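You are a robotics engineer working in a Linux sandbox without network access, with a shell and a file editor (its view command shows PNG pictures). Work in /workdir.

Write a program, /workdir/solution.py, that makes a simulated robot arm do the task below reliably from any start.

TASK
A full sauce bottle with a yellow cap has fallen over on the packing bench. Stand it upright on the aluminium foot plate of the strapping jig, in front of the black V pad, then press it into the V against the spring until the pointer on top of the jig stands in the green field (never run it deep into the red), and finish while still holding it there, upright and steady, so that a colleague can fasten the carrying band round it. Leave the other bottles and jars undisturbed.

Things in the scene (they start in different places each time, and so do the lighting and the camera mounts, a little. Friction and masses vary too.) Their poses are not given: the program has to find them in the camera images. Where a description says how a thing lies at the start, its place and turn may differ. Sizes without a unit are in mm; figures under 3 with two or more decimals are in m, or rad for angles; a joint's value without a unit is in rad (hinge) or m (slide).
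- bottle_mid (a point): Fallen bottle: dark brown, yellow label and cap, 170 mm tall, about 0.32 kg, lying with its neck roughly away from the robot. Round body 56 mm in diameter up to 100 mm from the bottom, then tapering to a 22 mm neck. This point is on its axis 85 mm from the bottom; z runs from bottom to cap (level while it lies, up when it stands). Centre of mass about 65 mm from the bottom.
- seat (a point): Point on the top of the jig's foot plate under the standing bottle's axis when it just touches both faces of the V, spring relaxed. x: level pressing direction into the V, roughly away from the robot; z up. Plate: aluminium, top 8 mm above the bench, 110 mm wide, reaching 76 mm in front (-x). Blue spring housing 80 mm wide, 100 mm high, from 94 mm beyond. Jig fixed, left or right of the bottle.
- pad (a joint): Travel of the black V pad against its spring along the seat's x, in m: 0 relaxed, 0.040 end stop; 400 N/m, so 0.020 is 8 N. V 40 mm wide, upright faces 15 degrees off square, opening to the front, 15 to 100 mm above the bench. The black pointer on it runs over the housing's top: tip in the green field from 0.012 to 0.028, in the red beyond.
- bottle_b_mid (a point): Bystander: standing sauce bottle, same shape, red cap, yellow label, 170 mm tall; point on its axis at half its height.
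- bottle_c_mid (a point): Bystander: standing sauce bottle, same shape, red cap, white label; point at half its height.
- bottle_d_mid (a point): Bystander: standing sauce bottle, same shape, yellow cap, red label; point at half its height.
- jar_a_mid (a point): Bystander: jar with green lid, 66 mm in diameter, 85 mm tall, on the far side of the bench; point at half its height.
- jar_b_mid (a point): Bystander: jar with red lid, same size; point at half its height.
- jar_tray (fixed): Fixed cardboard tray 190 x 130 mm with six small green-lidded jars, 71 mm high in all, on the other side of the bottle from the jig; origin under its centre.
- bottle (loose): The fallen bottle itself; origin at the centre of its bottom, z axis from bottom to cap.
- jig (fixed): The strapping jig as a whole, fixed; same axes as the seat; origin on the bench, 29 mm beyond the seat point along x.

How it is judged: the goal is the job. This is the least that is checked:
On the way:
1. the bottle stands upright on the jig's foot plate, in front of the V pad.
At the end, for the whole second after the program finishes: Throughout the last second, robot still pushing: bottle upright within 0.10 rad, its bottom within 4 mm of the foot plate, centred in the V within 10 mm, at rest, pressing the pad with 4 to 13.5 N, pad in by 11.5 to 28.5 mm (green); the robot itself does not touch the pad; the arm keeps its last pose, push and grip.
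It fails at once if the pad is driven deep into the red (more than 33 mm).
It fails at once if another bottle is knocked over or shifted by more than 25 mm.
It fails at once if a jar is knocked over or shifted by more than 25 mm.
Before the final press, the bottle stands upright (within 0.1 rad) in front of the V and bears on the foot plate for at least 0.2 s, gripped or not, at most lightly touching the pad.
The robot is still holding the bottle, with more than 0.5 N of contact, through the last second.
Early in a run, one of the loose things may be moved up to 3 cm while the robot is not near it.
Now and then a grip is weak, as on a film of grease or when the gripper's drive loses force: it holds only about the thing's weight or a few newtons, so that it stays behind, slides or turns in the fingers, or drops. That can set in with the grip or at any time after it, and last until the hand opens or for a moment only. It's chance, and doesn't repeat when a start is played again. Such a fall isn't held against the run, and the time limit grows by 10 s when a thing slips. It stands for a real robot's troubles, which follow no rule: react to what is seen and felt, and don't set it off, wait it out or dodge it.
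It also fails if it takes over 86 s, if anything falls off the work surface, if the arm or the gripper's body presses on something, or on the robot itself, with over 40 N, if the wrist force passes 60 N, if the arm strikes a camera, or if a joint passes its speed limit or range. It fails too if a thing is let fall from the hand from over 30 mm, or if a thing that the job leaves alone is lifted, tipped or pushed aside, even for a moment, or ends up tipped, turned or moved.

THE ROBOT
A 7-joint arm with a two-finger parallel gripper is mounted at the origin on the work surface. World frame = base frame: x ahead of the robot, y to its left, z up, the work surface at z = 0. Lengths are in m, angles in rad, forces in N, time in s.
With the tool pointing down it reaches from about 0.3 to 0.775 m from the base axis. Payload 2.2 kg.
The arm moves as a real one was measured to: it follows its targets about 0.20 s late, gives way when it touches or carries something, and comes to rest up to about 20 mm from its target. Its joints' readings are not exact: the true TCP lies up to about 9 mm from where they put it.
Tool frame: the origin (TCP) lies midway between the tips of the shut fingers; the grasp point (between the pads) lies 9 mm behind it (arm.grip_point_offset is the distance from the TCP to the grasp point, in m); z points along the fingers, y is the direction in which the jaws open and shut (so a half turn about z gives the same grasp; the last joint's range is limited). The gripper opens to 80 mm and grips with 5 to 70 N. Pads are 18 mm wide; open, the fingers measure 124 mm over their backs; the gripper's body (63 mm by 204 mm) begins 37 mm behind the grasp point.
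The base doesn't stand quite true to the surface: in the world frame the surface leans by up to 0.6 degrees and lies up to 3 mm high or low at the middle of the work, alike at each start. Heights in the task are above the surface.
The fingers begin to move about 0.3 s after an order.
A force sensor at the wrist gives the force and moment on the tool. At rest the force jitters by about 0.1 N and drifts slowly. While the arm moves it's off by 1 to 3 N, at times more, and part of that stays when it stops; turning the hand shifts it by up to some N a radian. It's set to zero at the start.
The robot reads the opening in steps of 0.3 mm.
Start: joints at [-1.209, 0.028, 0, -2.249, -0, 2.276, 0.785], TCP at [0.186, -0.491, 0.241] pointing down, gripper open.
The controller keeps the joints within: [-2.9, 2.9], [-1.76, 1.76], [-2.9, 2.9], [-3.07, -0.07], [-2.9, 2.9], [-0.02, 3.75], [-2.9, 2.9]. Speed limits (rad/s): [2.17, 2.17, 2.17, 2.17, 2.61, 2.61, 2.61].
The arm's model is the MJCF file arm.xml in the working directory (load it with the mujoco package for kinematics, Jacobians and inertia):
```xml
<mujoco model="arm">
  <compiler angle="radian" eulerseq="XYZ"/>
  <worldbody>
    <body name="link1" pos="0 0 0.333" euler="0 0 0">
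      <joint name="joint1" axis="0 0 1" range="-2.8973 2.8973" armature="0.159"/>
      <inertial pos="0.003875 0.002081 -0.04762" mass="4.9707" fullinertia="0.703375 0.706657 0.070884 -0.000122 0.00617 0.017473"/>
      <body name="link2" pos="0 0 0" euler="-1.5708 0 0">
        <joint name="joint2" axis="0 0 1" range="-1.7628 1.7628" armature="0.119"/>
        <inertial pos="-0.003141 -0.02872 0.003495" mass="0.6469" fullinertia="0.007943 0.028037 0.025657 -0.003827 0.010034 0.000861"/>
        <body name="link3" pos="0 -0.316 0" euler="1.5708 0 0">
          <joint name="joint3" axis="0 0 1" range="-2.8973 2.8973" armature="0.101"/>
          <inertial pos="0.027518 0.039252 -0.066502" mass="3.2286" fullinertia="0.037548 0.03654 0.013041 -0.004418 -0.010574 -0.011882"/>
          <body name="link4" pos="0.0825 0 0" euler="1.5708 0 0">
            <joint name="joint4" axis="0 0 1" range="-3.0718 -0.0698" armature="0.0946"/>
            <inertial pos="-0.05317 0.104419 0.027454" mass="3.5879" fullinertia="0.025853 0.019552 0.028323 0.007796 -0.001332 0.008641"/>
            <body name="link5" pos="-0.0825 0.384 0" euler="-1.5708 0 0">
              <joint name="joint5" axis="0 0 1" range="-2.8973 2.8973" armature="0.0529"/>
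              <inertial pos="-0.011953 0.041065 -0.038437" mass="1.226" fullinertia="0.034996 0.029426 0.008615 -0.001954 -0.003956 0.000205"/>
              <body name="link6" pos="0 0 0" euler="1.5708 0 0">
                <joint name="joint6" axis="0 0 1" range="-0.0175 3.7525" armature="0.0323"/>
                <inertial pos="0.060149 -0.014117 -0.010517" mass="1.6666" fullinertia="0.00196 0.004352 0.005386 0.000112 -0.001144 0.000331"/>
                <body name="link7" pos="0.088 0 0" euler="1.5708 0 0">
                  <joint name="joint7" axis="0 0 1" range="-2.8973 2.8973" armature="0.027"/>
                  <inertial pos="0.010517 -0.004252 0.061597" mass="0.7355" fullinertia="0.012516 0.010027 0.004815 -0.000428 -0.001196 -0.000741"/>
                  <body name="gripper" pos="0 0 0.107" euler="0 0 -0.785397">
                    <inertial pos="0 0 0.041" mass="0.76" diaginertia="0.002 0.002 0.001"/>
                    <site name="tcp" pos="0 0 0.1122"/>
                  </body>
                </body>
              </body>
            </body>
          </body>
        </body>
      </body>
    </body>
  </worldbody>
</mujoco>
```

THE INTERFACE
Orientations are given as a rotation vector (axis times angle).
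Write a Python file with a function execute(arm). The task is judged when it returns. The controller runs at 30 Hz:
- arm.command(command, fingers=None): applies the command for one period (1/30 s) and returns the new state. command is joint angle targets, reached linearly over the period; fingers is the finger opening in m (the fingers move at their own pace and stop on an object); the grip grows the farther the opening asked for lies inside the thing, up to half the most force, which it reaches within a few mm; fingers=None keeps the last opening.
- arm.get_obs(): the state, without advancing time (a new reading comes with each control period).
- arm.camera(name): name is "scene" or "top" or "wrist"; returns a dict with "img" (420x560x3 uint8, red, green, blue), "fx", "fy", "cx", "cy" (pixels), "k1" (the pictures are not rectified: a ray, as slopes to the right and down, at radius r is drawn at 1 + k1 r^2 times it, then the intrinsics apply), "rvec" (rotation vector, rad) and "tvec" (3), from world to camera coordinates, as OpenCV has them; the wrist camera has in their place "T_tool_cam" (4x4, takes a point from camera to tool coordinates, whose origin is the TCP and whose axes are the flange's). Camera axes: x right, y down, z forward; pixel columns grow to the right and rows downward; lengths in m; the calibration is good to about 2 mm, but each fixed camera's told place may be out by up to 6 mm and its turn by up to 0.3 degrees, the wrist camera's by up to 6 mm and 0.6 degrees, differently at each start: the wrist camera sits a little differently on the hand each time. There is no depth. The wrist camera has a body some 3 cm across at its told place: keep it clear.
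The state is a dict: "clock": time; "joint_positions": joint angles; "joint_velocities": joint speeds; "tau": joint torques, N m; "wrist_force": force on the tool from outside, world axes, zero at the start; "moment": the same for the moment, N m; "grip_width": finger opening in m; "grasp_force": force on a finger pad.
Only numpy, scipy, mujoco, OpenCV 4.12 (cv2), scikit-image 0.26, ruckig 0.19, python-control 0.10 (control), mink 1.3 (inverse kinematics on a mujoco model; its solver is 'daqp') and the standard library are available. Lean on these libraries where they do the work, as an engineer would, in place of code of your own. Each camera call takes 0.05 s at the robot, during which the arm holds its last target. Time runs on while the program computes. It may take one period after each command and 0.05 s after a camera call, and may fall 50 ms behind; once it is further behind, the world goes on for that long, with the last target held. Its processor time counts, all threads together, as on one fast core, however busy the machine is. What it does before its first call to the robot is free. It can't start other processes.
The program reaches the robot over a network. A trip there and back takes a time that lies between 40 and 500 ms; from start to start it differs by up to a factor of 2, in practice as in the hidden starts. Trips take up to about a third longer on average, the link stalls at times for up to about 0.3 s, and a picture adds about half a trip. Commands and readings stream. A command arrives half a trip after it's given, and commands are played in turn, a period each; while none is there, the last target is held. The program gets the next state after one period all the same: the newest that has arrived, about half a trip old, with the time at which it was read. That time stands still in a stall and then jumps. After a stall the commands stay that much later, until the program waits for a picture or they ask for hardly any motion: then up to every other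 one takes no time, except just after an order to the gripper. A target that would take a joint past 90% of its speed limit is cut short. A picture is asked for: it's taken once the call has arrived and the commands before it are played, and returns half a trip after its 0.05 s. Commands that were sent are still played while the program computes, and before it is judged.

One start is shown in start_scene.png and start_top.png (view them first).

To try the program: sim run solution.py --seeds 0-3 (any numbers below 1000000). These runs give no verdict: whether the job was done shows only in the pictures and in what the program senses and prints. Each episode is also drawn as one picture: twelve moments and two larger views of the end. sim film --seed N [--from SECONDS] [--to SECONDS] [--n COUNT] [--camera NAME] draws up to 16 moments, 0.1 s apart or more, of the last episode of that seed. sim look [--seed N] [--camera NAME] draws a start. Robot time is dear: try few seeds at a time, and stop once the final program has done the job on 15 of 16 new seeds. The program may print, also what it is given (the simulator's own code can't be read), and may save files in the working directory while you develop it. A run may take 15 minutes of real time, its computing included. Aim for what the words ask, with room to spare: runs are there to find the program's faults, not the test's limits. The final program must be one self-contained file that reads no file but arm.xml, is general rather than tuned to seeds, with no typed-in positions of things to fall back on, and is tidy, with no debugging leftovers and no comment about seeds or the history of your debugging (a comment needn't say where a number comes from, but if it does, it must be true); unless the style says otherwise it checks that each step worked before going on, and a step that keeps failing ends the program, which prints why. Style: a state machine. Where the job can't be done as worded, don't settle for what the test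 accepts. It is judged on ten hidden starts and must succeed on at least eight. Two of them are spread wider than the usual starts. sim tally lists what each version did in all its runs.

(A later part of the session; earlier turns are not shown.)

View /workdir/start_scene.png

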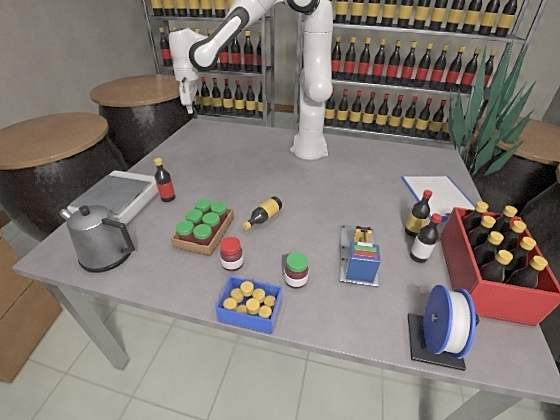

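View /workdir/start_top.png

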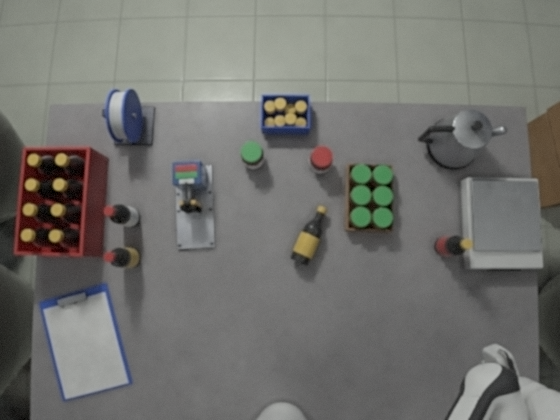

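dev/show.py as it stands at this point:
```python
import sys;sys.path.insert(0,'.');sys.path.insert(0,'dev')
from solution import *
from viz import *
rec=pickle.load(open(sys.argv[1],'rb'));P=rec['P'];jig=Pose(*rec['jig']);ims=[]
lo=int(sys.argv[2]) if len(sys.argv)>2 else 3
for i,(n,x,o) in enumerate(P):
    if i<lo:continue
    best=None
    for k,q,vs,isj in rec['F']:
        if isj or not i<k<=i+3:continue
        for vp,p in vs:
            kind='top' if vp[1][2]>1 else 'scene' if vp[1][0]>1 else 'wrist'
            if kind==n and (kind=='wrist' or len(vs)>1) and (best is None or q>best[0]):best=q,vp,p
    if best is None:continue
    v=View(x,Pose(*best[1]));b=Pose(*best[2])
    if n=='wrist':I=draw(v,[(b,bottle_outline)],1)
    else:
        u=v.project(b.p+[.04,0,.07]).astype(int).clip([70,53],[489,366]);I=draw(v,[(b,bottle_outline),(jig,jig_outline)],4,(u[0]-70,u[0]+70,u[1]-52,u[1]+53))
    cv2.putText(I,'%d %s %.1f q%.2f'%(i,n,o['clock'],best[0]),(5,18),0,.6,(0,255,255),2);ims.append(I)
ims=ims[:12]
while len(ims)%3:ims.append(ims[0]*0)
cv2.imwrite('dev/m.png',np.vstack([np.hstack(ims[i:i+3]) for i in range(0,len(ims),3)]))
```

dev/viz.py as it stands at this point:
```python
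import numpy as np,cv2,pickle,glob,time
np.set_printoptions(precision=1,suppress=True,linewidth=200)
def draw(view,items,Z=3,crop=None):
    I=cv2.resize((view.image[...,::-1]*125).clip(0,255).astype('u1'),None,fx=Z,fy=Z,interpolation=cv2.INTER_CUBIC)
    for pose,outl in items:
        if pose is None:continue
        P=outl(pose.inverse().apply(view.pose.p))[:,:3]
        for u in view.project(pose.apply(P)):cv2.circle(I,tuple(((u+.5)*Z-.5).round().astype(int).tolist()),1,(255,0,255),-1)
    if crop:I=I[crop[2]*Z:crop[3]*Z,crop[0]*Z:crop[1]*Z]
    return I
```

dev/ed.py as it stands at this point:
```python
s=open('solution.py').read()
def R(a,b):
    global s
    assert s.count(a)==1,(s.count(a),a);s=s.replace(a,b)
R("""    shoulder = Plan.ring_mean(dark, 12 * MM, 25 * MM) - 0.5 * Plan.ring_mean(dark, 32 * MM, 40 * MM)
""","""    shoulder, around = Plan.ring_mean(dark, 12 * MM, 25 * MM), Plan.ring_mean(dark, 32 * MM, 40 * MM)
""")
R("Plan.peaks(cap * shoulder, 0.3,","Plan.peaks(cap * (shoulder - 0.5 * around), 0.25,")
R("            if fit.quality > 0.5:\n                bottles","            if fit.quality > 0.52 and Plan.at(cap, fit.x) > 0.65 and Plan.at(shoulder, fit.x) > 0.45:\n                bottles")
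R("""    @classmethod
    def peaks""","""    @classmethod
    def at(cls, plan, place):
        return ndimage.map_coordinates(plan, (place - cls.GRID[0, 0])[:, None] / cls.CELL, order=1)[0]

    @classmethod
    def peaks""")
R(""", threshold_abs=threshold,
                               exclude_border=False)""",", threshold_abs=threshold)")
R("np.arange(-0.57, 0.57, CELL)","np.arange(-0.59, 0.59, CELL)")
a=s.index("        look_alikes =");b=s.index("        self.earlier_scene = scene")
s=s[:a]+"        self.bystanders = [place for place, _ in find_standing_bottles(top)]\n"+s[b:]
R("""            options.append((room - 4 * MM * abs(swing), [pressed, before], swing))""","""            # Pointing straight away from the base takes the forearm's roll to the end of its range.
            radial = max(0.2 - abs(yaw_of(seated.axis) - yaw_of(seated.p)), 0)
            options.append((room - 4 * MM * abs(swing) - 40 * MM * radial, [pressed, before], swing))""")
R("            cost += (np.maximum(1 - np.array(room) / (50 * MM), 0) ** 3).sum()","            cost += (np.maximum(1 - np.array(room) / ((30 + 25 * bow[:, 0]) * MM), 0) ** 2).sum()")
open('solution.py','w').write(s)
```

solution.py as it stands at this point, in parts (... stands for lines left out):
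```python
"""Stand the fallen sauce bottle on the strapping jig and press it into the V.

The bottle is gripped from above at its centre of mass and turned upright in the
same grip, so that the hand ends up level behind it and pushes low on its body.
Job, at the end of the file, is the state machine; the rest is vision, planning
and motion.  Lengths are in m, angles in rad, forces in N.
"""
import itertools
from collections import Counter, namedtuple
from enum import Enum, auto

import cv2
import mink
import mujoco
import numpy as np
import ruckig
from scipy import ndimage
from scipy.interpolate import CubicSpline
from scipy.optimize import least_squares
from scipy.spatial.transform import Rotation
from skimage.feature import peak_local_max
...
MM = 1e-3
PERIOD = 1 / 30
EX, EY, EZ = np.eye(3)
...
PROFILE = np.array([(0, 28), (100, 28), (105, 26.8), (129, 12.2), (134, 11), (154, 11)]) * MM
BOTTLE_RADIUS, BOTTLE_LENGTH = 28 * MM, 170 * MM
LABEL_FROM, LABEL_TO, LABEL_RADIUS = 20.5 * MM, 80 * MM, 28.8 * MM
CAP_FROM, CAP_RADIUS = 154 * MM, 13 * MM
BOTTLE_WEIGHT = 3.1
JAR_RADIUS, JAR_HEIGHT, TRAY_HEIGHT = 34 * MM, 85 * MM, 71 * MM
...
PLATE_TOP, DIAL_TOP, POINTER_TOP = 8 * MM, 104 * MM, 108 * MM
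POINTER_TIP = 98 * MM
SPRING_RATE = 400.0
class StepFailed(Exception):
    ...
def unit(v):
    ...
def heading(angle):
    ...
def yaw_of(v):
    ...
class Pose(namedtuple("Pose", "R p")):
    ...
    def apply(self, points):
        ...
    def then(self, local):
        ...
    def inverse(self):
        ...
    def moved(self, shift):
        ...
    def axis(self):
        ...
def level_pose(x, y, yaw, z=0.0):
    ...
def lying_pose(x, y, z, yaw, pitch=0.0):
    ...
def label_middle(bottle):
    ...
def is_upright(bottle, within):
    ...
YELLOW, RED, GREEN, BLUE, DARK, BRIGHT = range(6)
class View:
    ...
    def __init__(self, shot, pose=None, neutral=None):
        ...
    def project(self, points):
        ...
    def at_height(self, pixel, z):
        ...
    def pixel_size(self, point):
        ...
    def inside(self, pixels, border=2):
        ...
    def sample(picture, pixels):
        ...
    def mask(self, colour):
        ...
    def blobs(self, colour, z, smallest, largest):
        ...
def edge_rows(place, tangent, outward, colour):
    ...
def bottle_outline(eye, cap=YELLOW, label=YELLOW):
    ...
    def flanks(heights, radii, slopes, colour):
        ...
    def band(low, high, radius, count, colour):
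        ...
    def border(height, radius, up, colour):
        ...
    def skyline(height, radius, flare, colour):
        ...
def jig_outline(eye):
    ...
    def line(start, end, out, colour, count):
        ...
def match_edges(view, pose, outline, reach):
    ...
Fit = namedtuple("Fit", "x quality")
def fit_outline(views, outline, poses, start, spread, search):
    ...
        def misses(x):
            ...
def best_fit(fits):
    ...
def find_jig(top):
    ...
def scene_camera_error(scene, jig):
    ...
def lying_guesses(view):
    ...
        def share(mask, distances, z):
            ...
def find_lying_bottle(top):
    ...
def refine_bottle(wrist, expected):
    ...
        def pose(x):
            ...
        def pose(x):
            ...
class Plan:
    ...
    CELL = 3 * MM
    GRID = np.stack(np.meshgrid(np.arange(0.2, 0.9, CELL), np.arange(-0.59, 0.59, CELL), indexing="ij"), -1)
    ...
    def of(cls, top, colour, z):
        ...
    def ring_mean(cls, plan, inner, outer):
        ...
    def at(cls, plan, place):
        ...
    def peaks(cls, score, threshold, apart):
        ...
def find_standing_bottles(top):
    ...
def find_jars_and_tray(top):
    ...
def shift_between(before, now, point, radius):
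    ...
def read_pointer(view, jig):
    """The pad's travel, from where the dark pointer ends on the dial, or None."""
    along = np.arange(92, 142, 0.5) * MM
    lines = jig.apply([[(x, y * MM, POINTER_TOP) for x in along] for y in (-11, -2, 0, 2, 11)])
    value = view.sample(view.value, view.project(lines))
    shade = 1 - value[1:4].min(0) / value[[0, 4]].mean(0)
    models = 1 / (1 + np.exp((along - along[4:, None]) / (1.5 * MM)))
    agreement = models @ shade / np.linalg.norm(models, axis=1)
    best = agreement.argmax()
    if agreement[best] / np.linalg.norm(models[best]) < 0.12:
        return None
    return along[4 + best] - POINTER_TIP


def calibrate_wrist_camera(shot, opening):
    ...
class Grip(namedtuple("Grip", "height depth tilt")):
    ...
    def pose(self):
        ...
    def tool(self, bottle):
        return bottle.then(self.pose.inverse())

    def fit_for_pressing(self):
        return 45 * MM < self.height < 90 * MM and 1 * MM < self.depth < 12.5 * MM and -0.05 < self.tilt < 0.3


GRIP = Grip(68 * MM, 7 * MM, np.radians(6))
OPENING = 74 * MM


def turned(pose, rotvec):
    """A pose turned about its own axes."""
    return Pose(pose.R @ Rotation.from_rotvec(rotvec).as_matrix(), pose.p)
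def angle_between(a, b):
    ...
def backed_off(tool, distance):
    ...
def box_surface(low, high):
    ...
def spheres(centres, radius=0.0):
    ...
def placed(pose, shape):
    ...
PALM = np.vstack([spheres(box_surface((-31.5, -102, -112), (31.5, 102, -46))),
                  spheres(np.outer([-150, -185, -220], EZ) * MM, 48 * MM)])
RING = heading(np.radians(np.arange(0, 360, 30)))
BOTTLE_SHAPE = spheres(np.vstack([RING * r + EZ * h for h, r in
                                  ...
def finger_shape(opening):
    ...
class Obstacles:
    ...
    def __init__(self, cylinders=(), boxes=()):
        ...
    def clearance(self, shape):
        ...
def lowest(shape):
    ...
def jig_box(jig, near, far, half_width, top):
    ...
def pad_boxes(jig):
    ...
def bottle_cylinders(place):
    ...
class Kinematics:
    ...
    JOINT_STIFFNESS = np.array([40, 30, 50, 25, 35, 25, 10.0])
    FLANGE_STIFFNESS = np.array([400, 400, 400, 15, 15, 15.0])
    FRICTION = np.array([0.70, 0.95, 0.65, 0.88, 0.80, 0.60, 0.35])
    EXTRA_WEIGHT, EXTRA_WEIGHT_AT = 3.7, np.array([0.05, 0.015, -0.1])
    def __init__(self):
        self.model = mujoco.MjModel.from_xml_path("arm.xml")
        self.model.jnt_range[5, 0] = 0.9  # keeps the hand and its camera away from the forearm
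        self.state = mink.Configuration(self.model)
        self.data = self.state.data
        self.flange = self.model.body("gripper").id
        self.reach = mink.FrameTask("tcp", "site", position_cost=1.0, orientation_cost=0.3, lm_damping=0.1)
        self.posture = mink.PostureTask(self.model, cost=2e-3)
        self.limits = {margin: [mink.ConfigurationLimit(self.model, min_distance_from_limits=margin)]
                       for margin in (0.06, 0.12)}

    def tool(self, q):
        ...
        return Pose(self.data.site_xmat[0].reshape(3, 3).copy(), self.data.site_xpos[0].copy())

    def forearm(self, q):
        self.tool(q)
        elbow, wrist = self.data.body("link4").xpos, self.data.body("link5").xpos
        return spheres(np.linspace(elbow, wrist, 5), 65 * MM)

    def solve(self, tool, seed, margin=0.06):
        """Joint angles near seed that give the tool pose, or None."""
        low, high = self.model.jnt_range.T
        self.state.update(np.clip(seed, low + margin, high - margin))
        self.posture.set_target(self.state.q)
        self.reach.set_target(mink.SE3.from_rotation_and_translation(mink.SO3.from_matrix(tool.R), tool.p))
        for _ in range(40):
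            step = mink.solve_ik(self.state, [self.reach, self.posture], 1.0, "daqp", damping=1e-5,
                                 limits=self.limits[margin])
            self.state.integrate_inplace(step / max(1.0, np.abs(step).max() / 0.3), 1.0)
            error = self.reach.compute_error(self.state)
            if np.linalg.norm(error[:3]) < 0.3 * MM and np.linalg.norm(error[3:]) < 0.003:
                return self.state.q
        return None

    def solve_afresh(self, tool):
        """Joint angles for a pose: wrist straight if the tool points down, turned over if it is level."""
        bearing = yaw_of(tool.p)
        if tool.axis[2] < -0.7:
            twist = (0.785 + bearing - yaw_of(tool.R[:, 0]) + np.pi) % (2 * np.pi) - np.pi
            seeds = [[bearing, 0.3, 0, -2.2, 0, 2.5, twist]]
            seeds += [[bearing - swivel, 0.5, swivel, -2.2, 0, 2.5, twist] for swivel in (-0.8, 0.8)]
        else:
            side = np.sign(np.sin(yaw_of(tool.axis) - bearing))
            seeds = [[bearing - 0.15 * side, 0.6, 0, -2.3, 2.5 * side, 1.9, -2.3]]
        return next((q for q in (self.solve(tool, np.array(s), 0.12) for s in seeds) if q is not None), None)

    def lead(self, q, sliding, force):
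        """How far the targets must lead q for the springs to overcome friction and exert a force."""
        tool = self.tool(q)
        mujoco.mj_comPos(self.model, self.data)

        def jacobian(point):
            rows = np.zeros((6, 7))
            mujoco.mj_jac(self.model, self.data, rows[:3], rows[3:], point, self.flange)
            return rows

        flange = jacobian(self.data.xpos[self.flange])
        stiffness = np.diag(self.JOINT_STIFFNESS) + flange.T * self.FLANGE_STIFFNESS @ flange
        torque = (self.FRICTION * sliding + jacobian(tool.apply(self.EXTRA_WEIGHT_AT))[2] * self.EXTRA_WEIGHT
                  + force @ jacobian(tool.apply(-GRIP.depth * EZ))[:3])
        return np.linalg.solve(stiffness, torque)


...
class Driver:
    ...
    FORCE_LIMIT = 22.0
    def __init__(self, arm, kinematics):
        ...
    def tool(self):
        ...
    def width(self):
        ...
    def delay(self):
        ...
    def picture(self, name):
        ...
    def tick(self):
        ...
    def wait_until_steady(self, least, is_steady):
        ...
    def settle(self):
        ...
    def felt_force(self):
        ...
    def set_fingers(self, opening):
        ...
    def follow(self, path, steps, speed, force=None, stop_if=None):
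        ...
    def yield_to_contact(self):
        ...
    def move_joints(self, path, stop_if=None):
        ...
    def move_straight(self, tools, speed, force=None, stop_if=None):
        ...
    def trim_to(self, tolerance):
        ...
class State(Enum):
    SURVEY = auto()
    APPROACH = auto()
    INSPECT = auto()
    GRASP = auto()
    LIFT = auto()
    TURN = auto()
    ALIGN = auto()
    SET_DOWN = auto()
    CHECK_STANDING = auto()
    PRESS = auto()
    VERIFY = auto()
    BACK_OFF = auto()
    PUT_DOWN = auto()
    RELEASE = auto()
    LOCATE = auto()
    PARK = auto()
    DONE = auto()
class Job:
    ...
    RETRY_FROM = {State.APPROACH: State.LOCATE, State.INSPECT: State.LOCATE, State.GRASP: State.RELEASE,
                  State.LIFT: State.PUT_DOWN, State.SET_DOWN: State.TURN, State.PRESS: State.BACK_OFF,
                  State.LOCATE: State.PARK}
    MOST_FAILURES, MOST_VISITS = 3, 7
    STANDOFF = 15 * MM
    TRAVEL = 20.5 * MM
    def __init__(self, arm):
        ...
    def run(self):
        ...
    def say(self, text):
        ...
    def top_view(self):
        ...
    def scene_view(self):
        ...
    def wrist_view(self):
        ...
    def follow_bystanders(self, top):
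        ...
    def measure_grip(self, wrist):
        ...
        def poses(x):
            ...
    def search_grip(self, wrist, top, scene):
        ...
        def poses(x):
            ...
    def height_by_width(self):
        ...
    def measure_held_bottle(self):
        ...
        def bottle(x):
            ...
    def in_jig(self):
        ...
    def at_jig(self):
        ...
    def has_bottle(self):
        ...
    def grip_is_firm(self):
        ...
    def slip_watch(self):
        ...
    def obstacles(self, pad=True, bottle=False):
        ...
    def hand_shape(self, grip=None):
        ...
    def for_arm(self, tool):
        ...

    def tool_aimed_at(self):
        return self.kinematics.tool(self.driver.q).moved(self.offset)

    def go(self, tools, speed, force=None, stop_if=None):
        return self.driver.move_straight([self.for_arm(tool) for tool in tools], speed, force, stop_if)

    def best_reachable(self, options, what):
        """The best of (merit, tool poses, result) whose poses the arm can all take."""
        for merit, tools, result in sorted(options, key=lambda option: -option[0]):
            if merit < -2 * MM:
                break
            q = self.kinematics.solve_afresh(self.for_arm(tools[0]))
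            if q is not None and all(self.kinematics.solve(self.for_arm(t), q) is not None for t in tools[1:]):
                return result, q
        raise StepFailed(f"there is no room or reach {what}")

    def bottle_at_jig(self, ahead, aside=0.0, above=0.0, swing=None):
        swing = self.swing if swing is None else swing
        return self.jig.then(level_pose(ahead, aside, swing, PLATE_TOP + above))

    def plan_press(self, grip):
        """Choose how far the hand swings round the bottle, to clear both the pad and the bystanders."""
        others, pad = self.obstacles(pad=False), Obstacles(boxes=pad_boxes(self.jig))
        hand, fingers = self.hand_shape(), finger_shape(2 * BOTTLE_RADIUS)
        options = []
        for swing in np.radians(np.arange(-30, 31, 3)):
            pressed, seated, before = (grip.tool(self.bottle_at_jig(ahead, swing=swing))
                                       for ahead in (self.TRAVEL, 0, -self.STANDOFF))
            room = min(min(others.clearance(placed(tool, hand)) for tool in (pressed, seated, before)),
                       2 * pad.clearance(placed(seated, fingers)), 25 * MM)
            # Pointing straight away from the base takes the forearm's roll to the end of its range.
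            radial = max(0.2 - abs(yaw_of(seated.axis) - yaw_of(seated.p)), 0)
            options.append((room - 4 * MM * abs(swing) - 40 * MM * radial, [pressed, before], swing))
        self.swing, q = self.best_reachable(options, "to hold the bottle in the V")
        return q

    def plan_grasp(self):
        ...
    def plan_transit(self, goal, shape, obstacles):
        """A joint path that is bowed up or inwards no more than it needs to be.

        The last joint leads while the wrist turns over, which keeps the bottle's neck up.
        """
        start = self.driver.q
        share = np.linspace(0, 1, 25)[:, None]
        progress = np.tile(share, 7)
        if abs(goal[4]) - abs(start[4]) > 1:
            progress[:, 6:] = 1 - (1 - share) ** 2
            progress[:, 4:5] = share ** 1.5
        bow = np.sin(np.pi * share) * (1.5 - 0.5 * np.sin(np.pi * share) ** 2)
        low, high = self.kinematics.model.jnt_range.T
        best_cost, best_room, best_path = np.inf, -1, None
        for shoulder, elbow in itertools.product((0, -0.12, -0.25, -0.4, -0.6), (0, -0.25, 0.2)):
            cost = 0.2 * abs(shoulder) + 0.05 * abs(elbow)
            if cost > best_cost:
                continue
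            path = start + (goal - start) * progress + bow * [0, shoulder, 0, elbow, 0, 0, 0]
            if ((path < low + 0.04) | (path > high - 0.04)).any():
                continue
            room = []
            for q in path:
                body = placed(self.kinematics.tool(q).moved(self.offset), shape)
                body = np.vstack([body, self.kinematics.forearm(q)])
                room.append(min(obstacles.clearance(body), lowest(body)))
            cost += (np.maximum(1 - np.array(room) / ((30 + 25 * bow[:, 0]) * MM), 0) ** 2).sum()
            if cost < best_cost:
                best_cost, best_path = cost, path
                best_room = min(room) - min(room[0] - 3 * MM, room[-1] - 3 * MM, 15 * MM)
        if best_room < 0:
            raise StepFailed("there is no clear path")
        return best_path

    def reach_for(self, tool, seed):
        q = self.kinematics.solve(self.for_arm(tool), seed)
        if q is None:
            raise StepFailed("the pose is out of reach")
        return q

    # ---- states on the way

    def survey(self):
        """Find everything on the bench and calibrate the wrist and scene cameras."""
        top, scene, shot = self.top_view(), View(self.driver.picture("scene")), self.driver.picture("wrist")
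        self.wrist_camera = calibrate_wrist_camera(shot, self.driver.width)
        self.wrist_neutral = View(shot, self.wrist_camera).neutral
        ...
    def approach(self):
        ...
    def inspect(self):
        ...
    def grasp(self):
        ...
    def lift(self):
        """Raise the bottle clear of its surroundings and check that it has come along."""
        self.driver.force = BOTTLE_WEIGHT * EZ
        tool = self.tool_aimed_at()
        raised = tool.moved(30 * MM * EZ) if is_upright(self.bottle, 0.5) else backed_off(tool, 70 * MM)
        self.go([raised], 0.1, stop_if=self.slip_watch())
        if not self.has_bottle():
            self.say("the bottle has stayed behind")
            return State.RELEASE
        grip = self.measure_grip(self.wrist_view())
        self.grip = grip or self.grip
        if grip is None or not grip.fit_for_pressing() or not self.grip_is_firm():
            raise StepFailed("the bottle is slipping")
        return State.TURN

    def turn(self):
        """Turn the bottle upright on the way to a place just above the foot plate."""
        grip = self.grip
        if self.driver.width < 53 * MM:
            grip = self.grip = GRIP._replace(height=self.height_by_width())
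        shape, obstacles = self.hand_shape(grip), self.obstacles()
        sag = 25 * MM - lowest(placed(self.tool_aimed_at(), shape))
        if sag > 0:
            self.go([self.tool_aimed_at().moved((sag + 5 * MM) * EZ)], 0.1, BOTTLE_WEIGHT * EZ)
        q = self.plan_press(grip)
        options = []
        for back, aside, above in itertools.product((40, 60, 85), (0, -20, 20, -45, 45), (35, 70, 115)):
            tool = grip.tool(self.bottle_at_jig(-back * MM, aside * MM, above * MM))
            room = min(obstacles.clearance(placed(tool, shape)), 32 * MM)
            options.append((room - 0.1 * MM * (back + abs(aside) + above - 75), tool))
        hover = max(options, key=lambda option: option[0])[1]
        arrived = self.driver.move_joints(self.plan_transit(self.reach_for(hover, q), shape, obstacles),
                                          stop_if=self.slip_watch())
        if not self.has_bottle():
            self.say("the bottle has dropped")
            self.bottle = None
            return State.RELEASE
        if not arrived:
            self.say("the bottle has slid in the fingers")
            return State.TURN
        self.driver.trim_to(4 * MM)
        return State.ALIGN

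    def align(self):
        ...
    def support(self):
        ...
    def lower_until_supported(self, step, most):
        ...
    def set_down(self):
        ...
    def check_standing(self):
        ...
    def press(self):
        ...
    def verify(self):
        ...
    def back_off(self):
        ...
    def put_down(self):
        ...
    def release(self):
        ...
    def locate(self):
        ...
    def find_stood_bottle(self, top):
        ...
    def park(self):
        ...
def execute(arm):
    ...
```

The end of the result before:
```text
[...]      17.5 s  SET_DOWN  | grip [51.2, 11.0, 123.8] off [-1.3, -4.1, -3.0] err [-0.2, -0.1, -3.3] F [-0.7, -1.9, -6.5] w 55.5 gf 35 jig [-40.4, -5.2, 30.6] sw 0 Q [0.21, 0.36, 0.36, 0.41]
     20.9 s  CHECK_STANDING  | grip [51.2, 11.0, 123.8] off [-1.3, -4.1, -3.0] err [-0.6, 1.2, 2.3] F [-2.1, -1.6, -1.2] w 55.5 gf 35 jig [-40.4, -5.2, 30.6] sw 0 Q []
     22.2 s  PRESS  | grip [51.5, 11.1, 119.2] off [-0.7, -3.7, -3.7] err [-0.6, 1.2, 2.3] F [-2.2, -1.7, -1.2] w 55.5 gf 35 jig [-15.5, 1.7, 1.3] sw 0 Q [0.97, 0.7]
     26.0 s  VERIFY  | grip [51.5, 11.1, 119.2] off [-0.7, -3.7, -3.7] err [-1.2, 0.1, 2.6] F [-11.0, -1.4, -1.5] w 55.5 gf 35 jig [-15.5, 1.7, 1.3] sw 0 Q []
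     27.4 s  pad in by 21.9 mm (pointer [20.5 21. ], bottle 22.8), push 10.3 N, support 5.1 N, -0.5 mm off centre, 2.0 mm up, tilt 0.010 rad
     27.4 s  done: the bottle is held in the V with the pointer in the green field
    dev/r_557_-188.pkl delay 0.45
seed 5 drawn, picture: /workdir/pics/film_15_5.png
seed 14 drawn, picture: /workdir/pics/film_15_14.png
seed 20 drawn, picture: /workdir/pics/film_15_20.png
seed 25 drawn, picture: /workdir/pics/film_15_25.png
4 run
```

```bash
cd /workdir; python dev/show.py dev/r_593_-247.pkl 10; cat > dev/t14.py <<'E'
import sys;sys.path.insert(0,'.')
from solution import *
from viz import *
np.set_printoptions(precision=2)
rec=pickle.load(open('dev/r_615_-303.pkl','rb'));P=rec['P']
class Arm:
    i=0
    def get_obs(s):return P[max(s.i-1,0)][2]
    def camera(s,n):s.i+=1;return P[s.i-1][1]
j=Job(Arm());j.survey();j.offset=np.array([-5.3,9.9,.8])*MM;j.grip=Grip(.0693,.0047,.146);j.driver.q=rec['L'][-1][2]
print(j.driver.q,j.plan_press(j.grip),j.jars)
for b,a,u in[(40,0,35),(40,20,35),(60,20,70)]:
  print(j.kinematics.solve(j.for_arm(j.grip.tool(j.bottle_at_jig(-b*MM,a*MM,u*MM))),j.plan_press(j.grip)))
E
python dev/t14.py
```

View /workdir/dev/m.png

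```text
[-0.21  0.65  0.08 -1.73  0.16  2.29  0.8 ] [ 0.7   1.56 -1.15 -1.87 -2.78  2.42 -1.24] [array([ 0.81, -0.2 ]), array([0.75, 0.03])]
[ 0.86  1.57 -1.2  -2.13 -2.84  2.33 -1.08]
[ 0.87  1.48 -1.17 -2.15 -2.83  2.34 -1.18]
None
```

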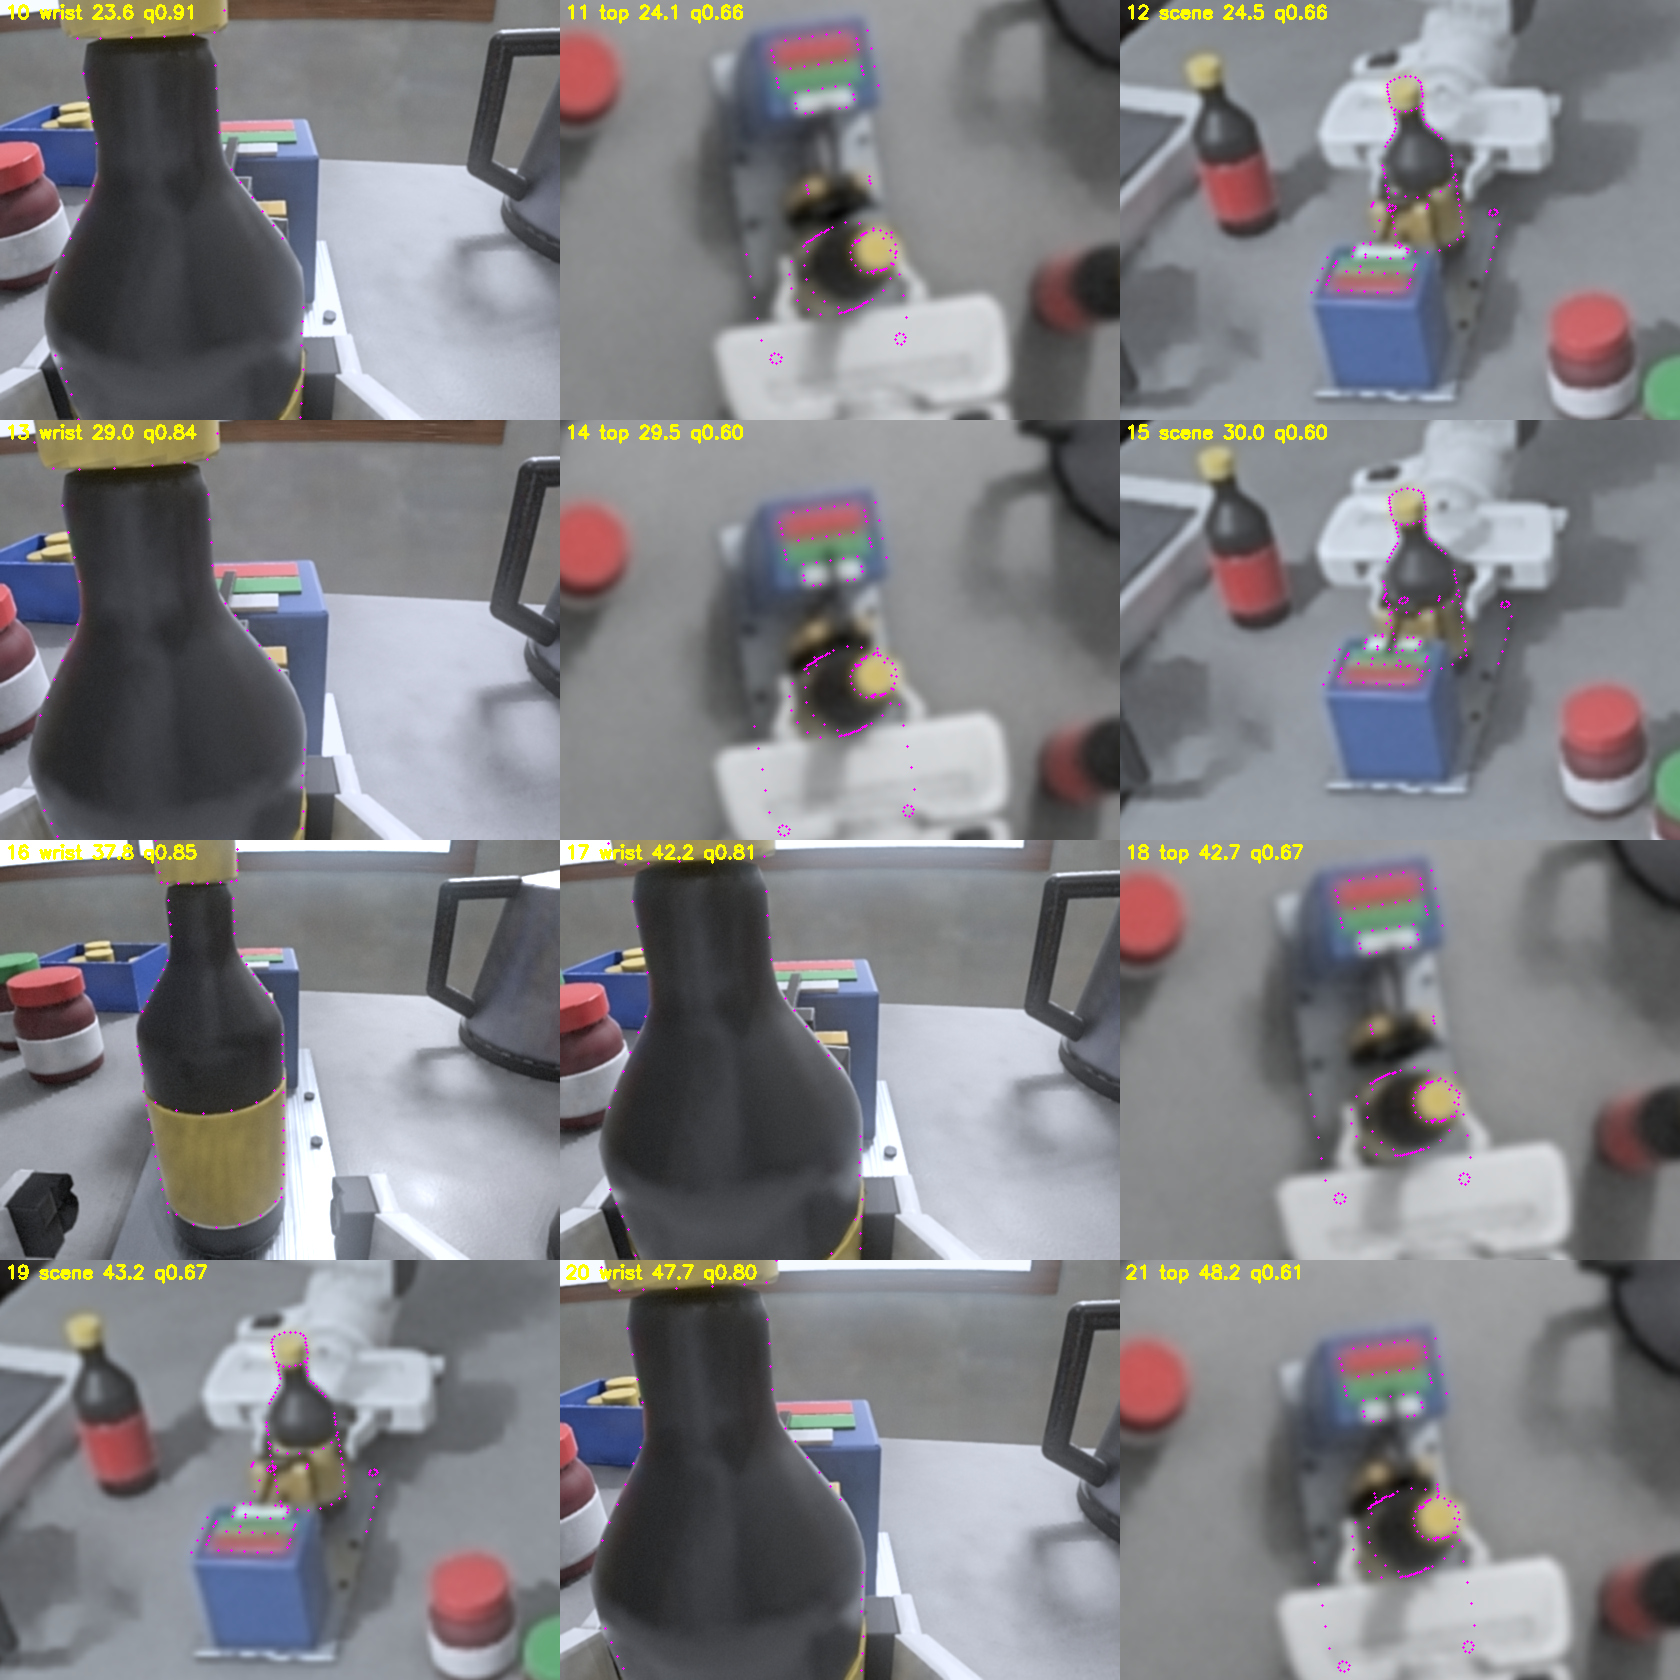

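```bash
cd /workdir; cat > dev/ed.py <<'E'
s=open('solution.py').read()
def R(a,b):
    global s
    assert s.count(a)==1,(s.count(a),a);s=s.replace(a,b)
R("Grip(68 * MM, 7 * MM, np.radians(6))","Grip(68 * MM, 7 * MM, np.radians(2))")
R("and -0.05 < self.tilt < 0.3","and -0.1 < self.tilt < 0.2")
s=s.replace("(0.06, 0.12)","(0.05, 0.1)").replace("margin=0.06","margin=0.05").replace("np.array(s), 0.12)","np.array(s), 0.1)")
a=s.index("    def best_reachable");b=s.index("    def bottle_at_jig")
s=s[:a]+'''    def best_reachable(self, options, what):
        """The best of (merit, tool poses, result) whose poses the arm can take without swinging its elbow far."""
        best_merit, best = -5 * MM, None
        for merit, tools, result in sorted(options, key=lambda option: -option[0]):
            if merit <= best_merit:
                break
            q = self.kinematics.solve_afresh(self.for_arm(tools[0]))
            if q is None or q[1] > 1.35 or any(self.kinematics.solve(self.for_arm(t), q) is None for t in tools[1:]):
                continue
            merit -= 8 * MM * max(abs(q[2]) - 0.3, 0)
            if merit > best_merit:
                best_merit, best = merit, (result, q)
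        if best is None:
            raise StepFailed(f"there is no room or reach {what}")
        return best

'''+s[b:]
R("""            # Pointing straight away from the base takes the forearm's roll to the end of its range.
            radial = max(0.2 - abs(yaw_of(seated.axis) - yaw_of(seated.p)), 0)
            options.append((room - 4 * MM * abs(swing) - 40 * MM * radial, [pressed, before], swing))""","""            options.append((room - 4 * MM * abs(swing), [pressed, before], swing))""")
R('''"""A joint path that is bowed up or inwards no more''','''"""A joint path that is bowed up, inwards or sideways no more''')
R("""        low, high = self.kinematics.model.jnt_range.T
        best_cost""","""        straight = start + (goal - start) * progress
        nudges = np.array([self.kinematics.wrist_nudges(q) for q in straight])
        low, high = self.kinematics.model.jnt_range.T
        best_cost""")
R("""        for shoulder, elbow in itertools.product((0, -0.12, -0.25, -0.4, -0.6), (0, -0.25, 0.2)):
            cost = 0.2 * abs(shoulder) + 0.05 * abs(elbow)
""","""        for up, out, aside in itertools.product((0, 0.04, 0.08, 0.14, 0.22), (0, -0.07), (0, -0.07, 0.07)):
            cost = 1.5 * up + 0.3 * abs(out) + abs(aside)
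""")
R("            path = start + (goal - start) * progress + bow * [0, shoulder, 0, elbow, 0, 0, 0]\n            if ((path < low + 0.04) | (path > high - 0.04)).any():","            path = straight + bow * (nudges @ [out, aside, up])\n            if ((path < low + 0.03) | (path > high - 0.03)).any():")
R("    def solve(self, tool","""    def jacobian(self, point, body):
        \"\"\"For the joint angles last given to tool().\"\"\"
        rows = np.zeros((6, 7))
        mujoco.mj_comPos(self.model, self.data)
        mujoco.mj_jac(self.model, self.data, rows[:3], rows[3:], point, self.model.body(body).id)
        return rows

    def wrist_nudges(self, q):
        \"\"\"The joint motions that shift the wrist by 1 m along x, y and z, to first order.\"\"\"
        self.tool(q)
        return np.linalg.pinv(self.jacobian(self.data.body("link5").xpos, "link4")[:3])

    def solve(self, tool""")
a=s.index("        mujoco.mj_comPos(self.model, self.data)\n\n        def jacobian");b=s.index("        return np.linalg.solve(stiffness")
s=s[:a]+'''        flange, weight, pads = (self.jacobian(point, "gripper") for point in (
            self.data.body("gripper").xpos, tool.apply(self.EXTRA_WEIGHT_AT), tool.apply(-GRIP.depth * EZ)))
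        stiffness = np.diag(self.JOINT_STIFFNESS) + flange.T * self.FLANGE_STIFFNESS @ flange
        torque = self.FRICTION * sliding + weight[2] * self.EXTRA_WEIGHT + force @ pads[:3]
'''+s[b:]
R("""        self.flange = self.model.body("gripper").id\n""","")
a=s.index("        q = self.plan_press(grip)\n        options = []");b=s.index("        if not self.has_bottle():\n            self.say(\"the bottle has dropped\")")
s=s[:a]+"        arrived = self.driver.move_joints(self.plan_carry(grip), stop_if=self.slip_watch())\n"+s[b:]
R("""        shape, obstacles = self.hand_shape(grip), self.obstacles()
        sag = 25 * MM - lowest(placed(self.tool_aimed_at(), shape))""","""        sag = 25 * MM - lowest(placed(self.tool_aimed_at(), self.hand_shape(grip)))""")
R("""        if best_room < 0:
            raise StepFailed("there is no clear path")
        return best_path
""","""        if best_room < 0:
            raise StepFailed("there is no clear path")
        return best_path

    def plan_carry(self, grip):
        \"\"\"The path to a place near the seat that leaves room for the errors not yet measured.\"\"\"
        seed = self.plan_press(grip)
        shape, obstacles, options = self.hand_shape(grip), self.obstacles(), []
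        for back, aside, above in itertools.product((40, 60, 85), (0, -20, 20, -45, 45), (38, 70, 115)):
            tool = grip.tool(self.bottle_at_jig(-back * MM, aside * MM, above * MM))
            room = min(obstacles.clearance(placed(tool, shape)), 32 * MM)
            options.append((room - 0.1 * MM * (back + abs(aside) + above), tool))
        for _, tool in sorted(options, key=lambda option: -option[0])[:8]:
            with contextlib.suppress(StepFailed):
                return self.plan_transit(self.reach_for(tool, seed), shape, obstacles)
        raise StepFailed("there is no clear path to the jig")
""")
R("import itertools\n","import contextlib\nimport itertools\n")
R("""    shade = 1 - value[1:4].min(0) / value[[0, 4]].mean(0)
""","""    field = value[[0, 4]].mean(0)
    shade = (field - value[1:4].min(0)) / np.maximum(field - 0.6, 0.3)
""")
open('solution.py','w').write(s)
E
python dev/ed.py; python dev/plan_test.py | cut -c1-200
cat > dev/replay.py <<'E'
import sys;sys.path.insert(0,'.')
from solution import *
import solution as S
from viz import *
def go(fn):
    rec=pickle.load(open(fn,'rb'));P=rec['P']
    class Arm:
        i=0
        def get_obs(s):return P[max(s.i-1,0)][2]
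        def camera(s,n):s.i+=1;return P[s.i-1][1]
    a=Arm();j=Job(a);j.survey();j.grip=Grip(.068,.007,.105);out=[]
    a.i=6;g=j.measure_grip(j.wrist_view());print(fn,np.array(g)*1e3,j.wrist_camera.p*1e3,end=' ');j.grip=g
    for i in range(7,len(P)-2):
        if [p[0] for p in P[i:i+3]]==['wrist','top','scene']:
            a.i=i;t,s=j.measure_held_bottle();r=[read_pointer(v,j.jig) for v in(t,s)]
            print('\n    ',np.array(j.grip)*1e3,j.in_jig()*1e3,(j.jig.R.T@j.bottle.axis)[:2]*1e3,[x and round(x*1e3,1) for x in r],end='')
    print()
if __name__=='__main__':
  exec(sys.argv[1])
  for fn in sorted(glob.glob('dev/r_*')):go(fn)
E
python dev/replay.py "S.DIAL_TOP=.1025;S.PROFILE[:2,1]=.0277;S.PROFILE[2,1]=.0266;S.LABEL_RADIUS=.0286"
```

```text
p0 3 2 appr 108 grasp 20 10 roll -12 h 68 | turn 34 T 4.1 zmax 0.15 rmin 0.47 rmax 0.62 neck 0.00 v 1.3 hover [-60.  20.  46.] sw -21 16 [-0.6  0.6  0.  -2.3  2.7  1.8 -2.2] cpu 1.0 0.9
p1 3 2 appr 138 grasp 65 21 roll 0 h 68 | turn 31 T 3.9 zmax 0.14 rmin 0.48 rmax 0.66 neck -0.00 v 1.3 hover [-40.  -0.  46.] sw -6 42 [-0.7  0.6 -0.  -2.1  2.5  1.9 -2.1] cpu 1.0 0.9
p2 3 2 appr 88 grasp 29 21 roll 0 h 68 | turn 38 T 4.2 zmax 0.14 rmin 0.44 rmax 0.55 neck -0.16 v 1.3 hover [-40. -45.  46.] sw 15 27 [ 0.7  0.5 -0.  -2.5 -2.5  1.7 -2.5] cpu 1.2 0.8
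p3 3 2 appr 90 grasp 20 21 roll 0 h 68 | turn 35 T 4.1 zmax 0.12 rmin 0.52 rmax 0.65 neck -0.13 v 1.3 hover [-40.   0.  46.] sw 6 37 [ 0.6  0.6  0.  -2.2 -2.4  1.9 -2.6] cpu 1.0 0.9
p4 3 2 appr 121 grasp 77 21 roll 0 h 68 | turn 33 T 4.2 zmax 0.14 rmin 0.45 rmax 0.61 neck -0.15 v 1.3 hover [-40.   0.  46.] sw 0 87 [ 0.5  0.6  0.  -2.3 -2.4  1.8 -2.5] cpu 0.8 0.6
p5 3 2 appr 76 grasp 29 21 roll 0 h 54 | turn 32 T 4.2 zmax 0.20 rmin 0.57 rmax 0.66 neck -0.46 v 1.3 hover [-40.   0.  46.] sw -21 16 [ 0.4  0.9 -0.8 -2.2 -2.8  2.  -1.8] cpu 0.7 0.8
p6 3 2 appr 135 grasp 94 21 roll 0 h 68 | turn 33 T 4.2 zmax 0.14 rmin 0.43 rmax 0.63 neck -0.16 v 1.3 hover [-40.   0.  46.] sw 0 87 [ 0.6  0.6 -0.  -2.2 -2.5  1.9 -2.5] cpu 0.7 0.5
p7 3 2 appr 99 grasp 25 21 roll 0 h 68 | turn 31 T 4.2 zmax 0.15 rmin 0.42 rmax 0.55 neck -0.01 v 1.3 hover [-40.  -0.  46.] sw 0 77 [-0.6  0.5  0.  -2.5  2.7  1.7 -2.3] cpu 0.6 0.8
10 3 2 appr 103 grasp 43 21 roll 0 h 68 | turn 33 T 4.2 zmax 0.12 rmin 0.53 rmax 0.67 neck -0.12 v 1.3 hover [-40.   0.  46.] sw 0 44 [ 0.6  0.7  0.  -2.  -2.3  1.9 -2.7] cpu 0.8 0.9
11 3 2 appr 101 grasp 46 21 roll 0 h 68 | turn 34 T 4.0 zmax 0.14 rmin 0.44 rmax 0.60 neck -0.13 v 1.3 hover [-40.   0.  46.] sw 0 87 [ 0.6  0.6  0.  -2.3 -2.3  1.8 -2.6] cpu 0.7 0.6
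12 3 2 appr 111 grasp 34 21 roll 0 h 68 | turn 33 T 4.5 zmax 0.15 rmin 0.48 rmax 0.61 neck -0.01 v 1.3 hover [-40.  -0.  46.] sw 3 72 [-0.6  0.5  0.1 -2.4  2.8  1.9 -2.3] cpu 1.1 0.7
13 3 2 appr 76 grasp 37 21 roll 0 h 68 | turn 35 T 4.5 zmax 0.13 rmin 0.39 rmax 0.59 neck -0.09 v 1.3 hover [-40.  -0.  46.] sw 0 87 [-0.6  0.5  0.  -2.4  2.7  1.8 -2.3] cpu 0.7 0.8
14 3 2 appr 83 grasp 13 10 roll -12 h 68 | turn 35 T 3.9 zmax 0.12 rmin 0.41 rmax 0.60 neck 0.00 v 1.3 hover [-40.  -0.  46.] sw 0 51 [-0.6  0.6 -0.  -2.3  2.3  1.8 -2.1] cpu 0.9 0.9
15 3 2 appr 99 grasp 52 21 roll 0 h 68 | turn 35 T 4.2 zmax 0.12 rmin 0.41 rmax 0.56 neck -0.14 v 1.3 hover [-40.   0.  46.] sw 0 87 [ 0.6  0.5  0.1 -2.4 -2.2  1.7 -2.5] cpu 0.7 0.9
16 3 2 appr 99 grasp 64 21 roll 0 h 68 | turn 33 T 4.4 zmax 0.14 rmin 0.44 rmax 0.59 neck -0.02 v 1.3 hover [-40.  -0.  46.] sw 0 73 [-0.6  0.5  0.  -2.4  2.6  1.8 -2.3] cpu 1.2 0.8
17 3 2 appr 99 grasp 79 21 roll 0 h 68 | turn 31 T 4.2 zmax 0.14 rmin 0.47 rmax 0.61 neck -0.15 v 1.3 hover [-40.   0.  46.] sw 0 57 [ 0.7  0.6  0.  -2.3 -2.4  1.8 -2.6] cpu 0.8 0.9
18 3 2 appr 173 grasp 81 21 roll 0 h 68 | turn 35 T 4.2 zmax 0.15 rmin 0.43 rmax 0.65 neck 0.00 v 1.3 hover [-40.  -0.  46.] sw 6 82 [-0.6  0.6  0.2 -2.2  2.8  1.9 -2.3] cpu 1.0 0.8
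19 3 2 appr 88 grasp 49 21 roll 0 h 68 | turn 33 T 4.2 zmax 0.15 rmin 0.44 rmax 0.58 neck -0.00 v 1.3 hover [-40.  -0.  46.] sw 0 52 [-0.7  0.5  0.2 -2.4  2.8  1.8 -2.4] cpu 1.0 0.8
20 3 2 appr 61 grasp 16 13 roll 9 h 54 | turn 35 T 4.5 zmax 0.13 rmin 0.32 rmax 0.54 neck -0.18 v 1.3 hover [-40.  -0.  46.] sw 0 87 [-0.5  0.5  0.  -2.5  2.7  1.7 -2.3] cpu 1.1 1.1
21 3 2 appr 100 grasp 85 21 roll 0 h 68 | turn 32 T 4.0 zmax 0.14 rmin 0.42 rmax 0.58 neck -0.10 v 1.3 hover [-40.   0.  46.] sw 0 86 [ 0.7  0.6  0.1 -2.3 -2.2  1.7 -2.6] cpu 0.9 0.8
22 3 2 appr 113 grasp 28 21 roll 0 h 68 | turn 33 T 3.8 zmax 0.14 rmin 0.50 rmax 0.65 neck -0.00 v 1.3 hover [-40.  -0.  46.] sw 0 87 [-0.5  0.6 -0.  -2.2  2.5  1.9 -2.1] cpu 1.3 0.5
23 3 2 appr 98 grasp 87 21 roll 0 h 68 | turn 36 T 4.5 zmax 0.13 rmin 0.43 rmax 0.55 neck -0.18 v 1.3 hover [-40. -45.  46.] sw 0 38 [ 0.7  0.5  0.  -2.4 -2.2  1.7 -2.5] cpu 0.9 0.9
24 3 2 appr 111 grasp 27 21 roll 0 h 68 | turn 31 T 4.2 zmax 0.15 rmin 0.47 rmax 0.59 neck -0.01 v 1.3 hover [-40.  -0.  46.] sw 0 87 [-0.5  0.5  0.  -2.4  2.7  1.8 -2.3] cpu 1.2 0.8
25 3 2 appr 97 grasp 87 21 roll 0 h 68 | turn 35 T 4.3 zmax 0.13 rmin 0.43 rmax 0.62 neck -0.20 v 1.3 hover [-40.   0.  46.] sw 21 16 [ 1.   0.6 -0.3 -2.3 -2.7  1.9 -2.3] cpu 0.7 0.9
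26 3 2 appr 116 grasp 41 21 roll 0 h 68 | turn 33 T 4.3 zmax 0.15 rmin 0.44 rmax 0.56 neck -0.19 v 1.3 hover [-40.   0.  46.] sw 0 87 [ 0.6  0.5 -0.1 -2.5 -2.8  1.8 -2.4] cpu 0.8 0.8
27 3 2 appr 123 grasp 60 21 roll 0 h 68 | turn 34 T 4.4 zmax 0.15 rmin 0.44 rmax 0.59 neck -0.01 v 1.3 hover [-40.  -0.  46.] sw 3 85 [-0.6  0.5  0.2 -2.4  2.8  1.8 -2.4] cpu 0.9 0.9
28 3 2 appr 98 grasp 42 21 roll 0 h 68 | turn 35 T 3.8 zmax 0.12 rmin 0.45 rmax 0.60 neck -0.08 v 1.3 hover [-40.   0.  46.] sw 0 87 [ 0.6  0.6  0.  -2.3 -2.3  1.8 -2.6] cpu 0.8 0.7
29 3 2 appr 115 grasp 71 21 roll 0 h 68 | turn 32 T 3.9 zmax 0.14 rmin 0.43 rmax 0.56 neck -0.11 v 1.3 hover [-40.   0.  46.] sw 0 75 [ 0.6  0.5  0.  -2.5 -2.4  1.7 -2.5] cpu 1.0 0.7
30 3 2 appr 95 grasp 18 10 roll 12 h 68 | turn 30 T 4.1 zmax 0.15 rmin 0.48 rmax 0.54 neck -0.32 v 1.3 hover [-40.   0.  46.] sw 0 87 [ 0.6  0.5 -0.  -2.6 -2.6  1.7 -2.4] cpu 1.1 0.8
31 3 2 appr 104 grasp 70 21 roll 0 h 68 | turn 28 T 4.2 zmax 0.15 rmin 0.41 rmax 0.56 neck -0.01 v 1.3 hover [-40.  -0.  46.] sw -9 37 [-0.6  0.5  0.  -2.5  2.7  1.8 -2.3] cpu 0.9 0.7
32 3 2 appr 99 grasp 19 13 roll -9 h 68 | turn 30 T 4.1 zmax 0.15 rmin 0.48 rmax 0.59 neck 0.00 v 1.3 hover [-40.  -0.  46.] sw 0 87 [-0.5  0.5  0.  -2.4  2.7  1.8 -2.3] cpu 1.1 0.9
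33 3 2 appr 52 grasp 58 21 roll 0 h 68 | turn 32 T 4.4 zmax 0.16 rmin 0.52 rmax 0.64 neck -0.00 v 1.3 hover [-40.   0.  46.] sw 0 87 [-0.7  0.6  0.3 -2.2  2.8  2.  -2.4] cpu 0.7 0.8
dev/r_557_-188.pkl [ 51.9  10.8 101.5] [ 76.3  23.5 -90.1] 
     [ 51.1  11.5 119. ] [-40.9  -5.8  29.7] [18.6  2.7] [np.float64(-0.5), np.float64(1.5)]
     [ 51.4  11.6 116.9] [-15.9   1.1   0.1] [ 7.8 -1.2] [np.float64(0.0), np.float64(1.5)]
     [ 51.6  11.5 117.2] [21.  -1.4  0.6] [-0.1  2.2] [np.float64(21.0), np.float64(23.0)]
dev/r_578_307.pkl [ 68.9   9.9 135.2] [ 79.4  27.1 -91. ] 
     [ 68.6  11.7 156.9] [-36.4  -6.8  23.7] [-8.  -8.3] [np.float64(0.5), np.float64(2.5)]
     [ 69.   10.7 130.7] [-12.5   0.1   0.9] [-13.8 -11.2] [np.float64(0.5), np.float64(2.0)]
     [ 69.3  10.2 123.9] [22.4  1.5  1.5] [-15.5 -11.8] [np.float64(19.0), np.float64(21.5)]
dev/r_593_-247.pkl [ 69.6   9.4 125.6] [ 79.   21.9 -90.5] 
     [ 70.    9.8 118.9] [-40.5  -3.9  33.9] [22.3 -3.5] [np.float64(1.5), np.float64(1.0)]
     [ 69.7   9.6 124.1] [-15.4   2.1  -0.2] [16.5 -4.2] [np.float64(1.0), np.float64(1.0)]
     [ 70.8  15.3 141.7] [20.5  1.5  0.2] [-15.6  -0.9] [np.float64(19.0), np.float64(22.0)]
     [ 67.9  11.2 102.9] [-20.2   3.   -0.4] [9.  2.7] [np.float64(1.0), np.float64(4.0)]
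     [69.2 15.4 96.1] [12.7 -0.5 -1.1] [6.  1.7] [np.float64(14.0), np.float64(19.5)]
dev/r_615_-303.pkl [ 69.1   5.3 141.6] [ 72.4  22.  -95. ] 
dev/r_626_224.pkl [ 68.2  10.9 122.6] [ 75.9  21.3 -87.1] 
     [ 68.3  11.4 125.7] [-47.8  -2.3  23.3] [ 22.8 -10.7] [np.float64(1.0), np.float64(1.0)]
     [ 68.3  11.3 127.1] [-13.8   0.3   0.1] [ 1.4 -8.2] [np.float64(1.5), np.float64(1.0)]
     [ 68.4  11.5 129.1] [19.7  0.9  1.5] [-0.4 -9.3] [np.float64(18.0), np.float64(22.0)]
```

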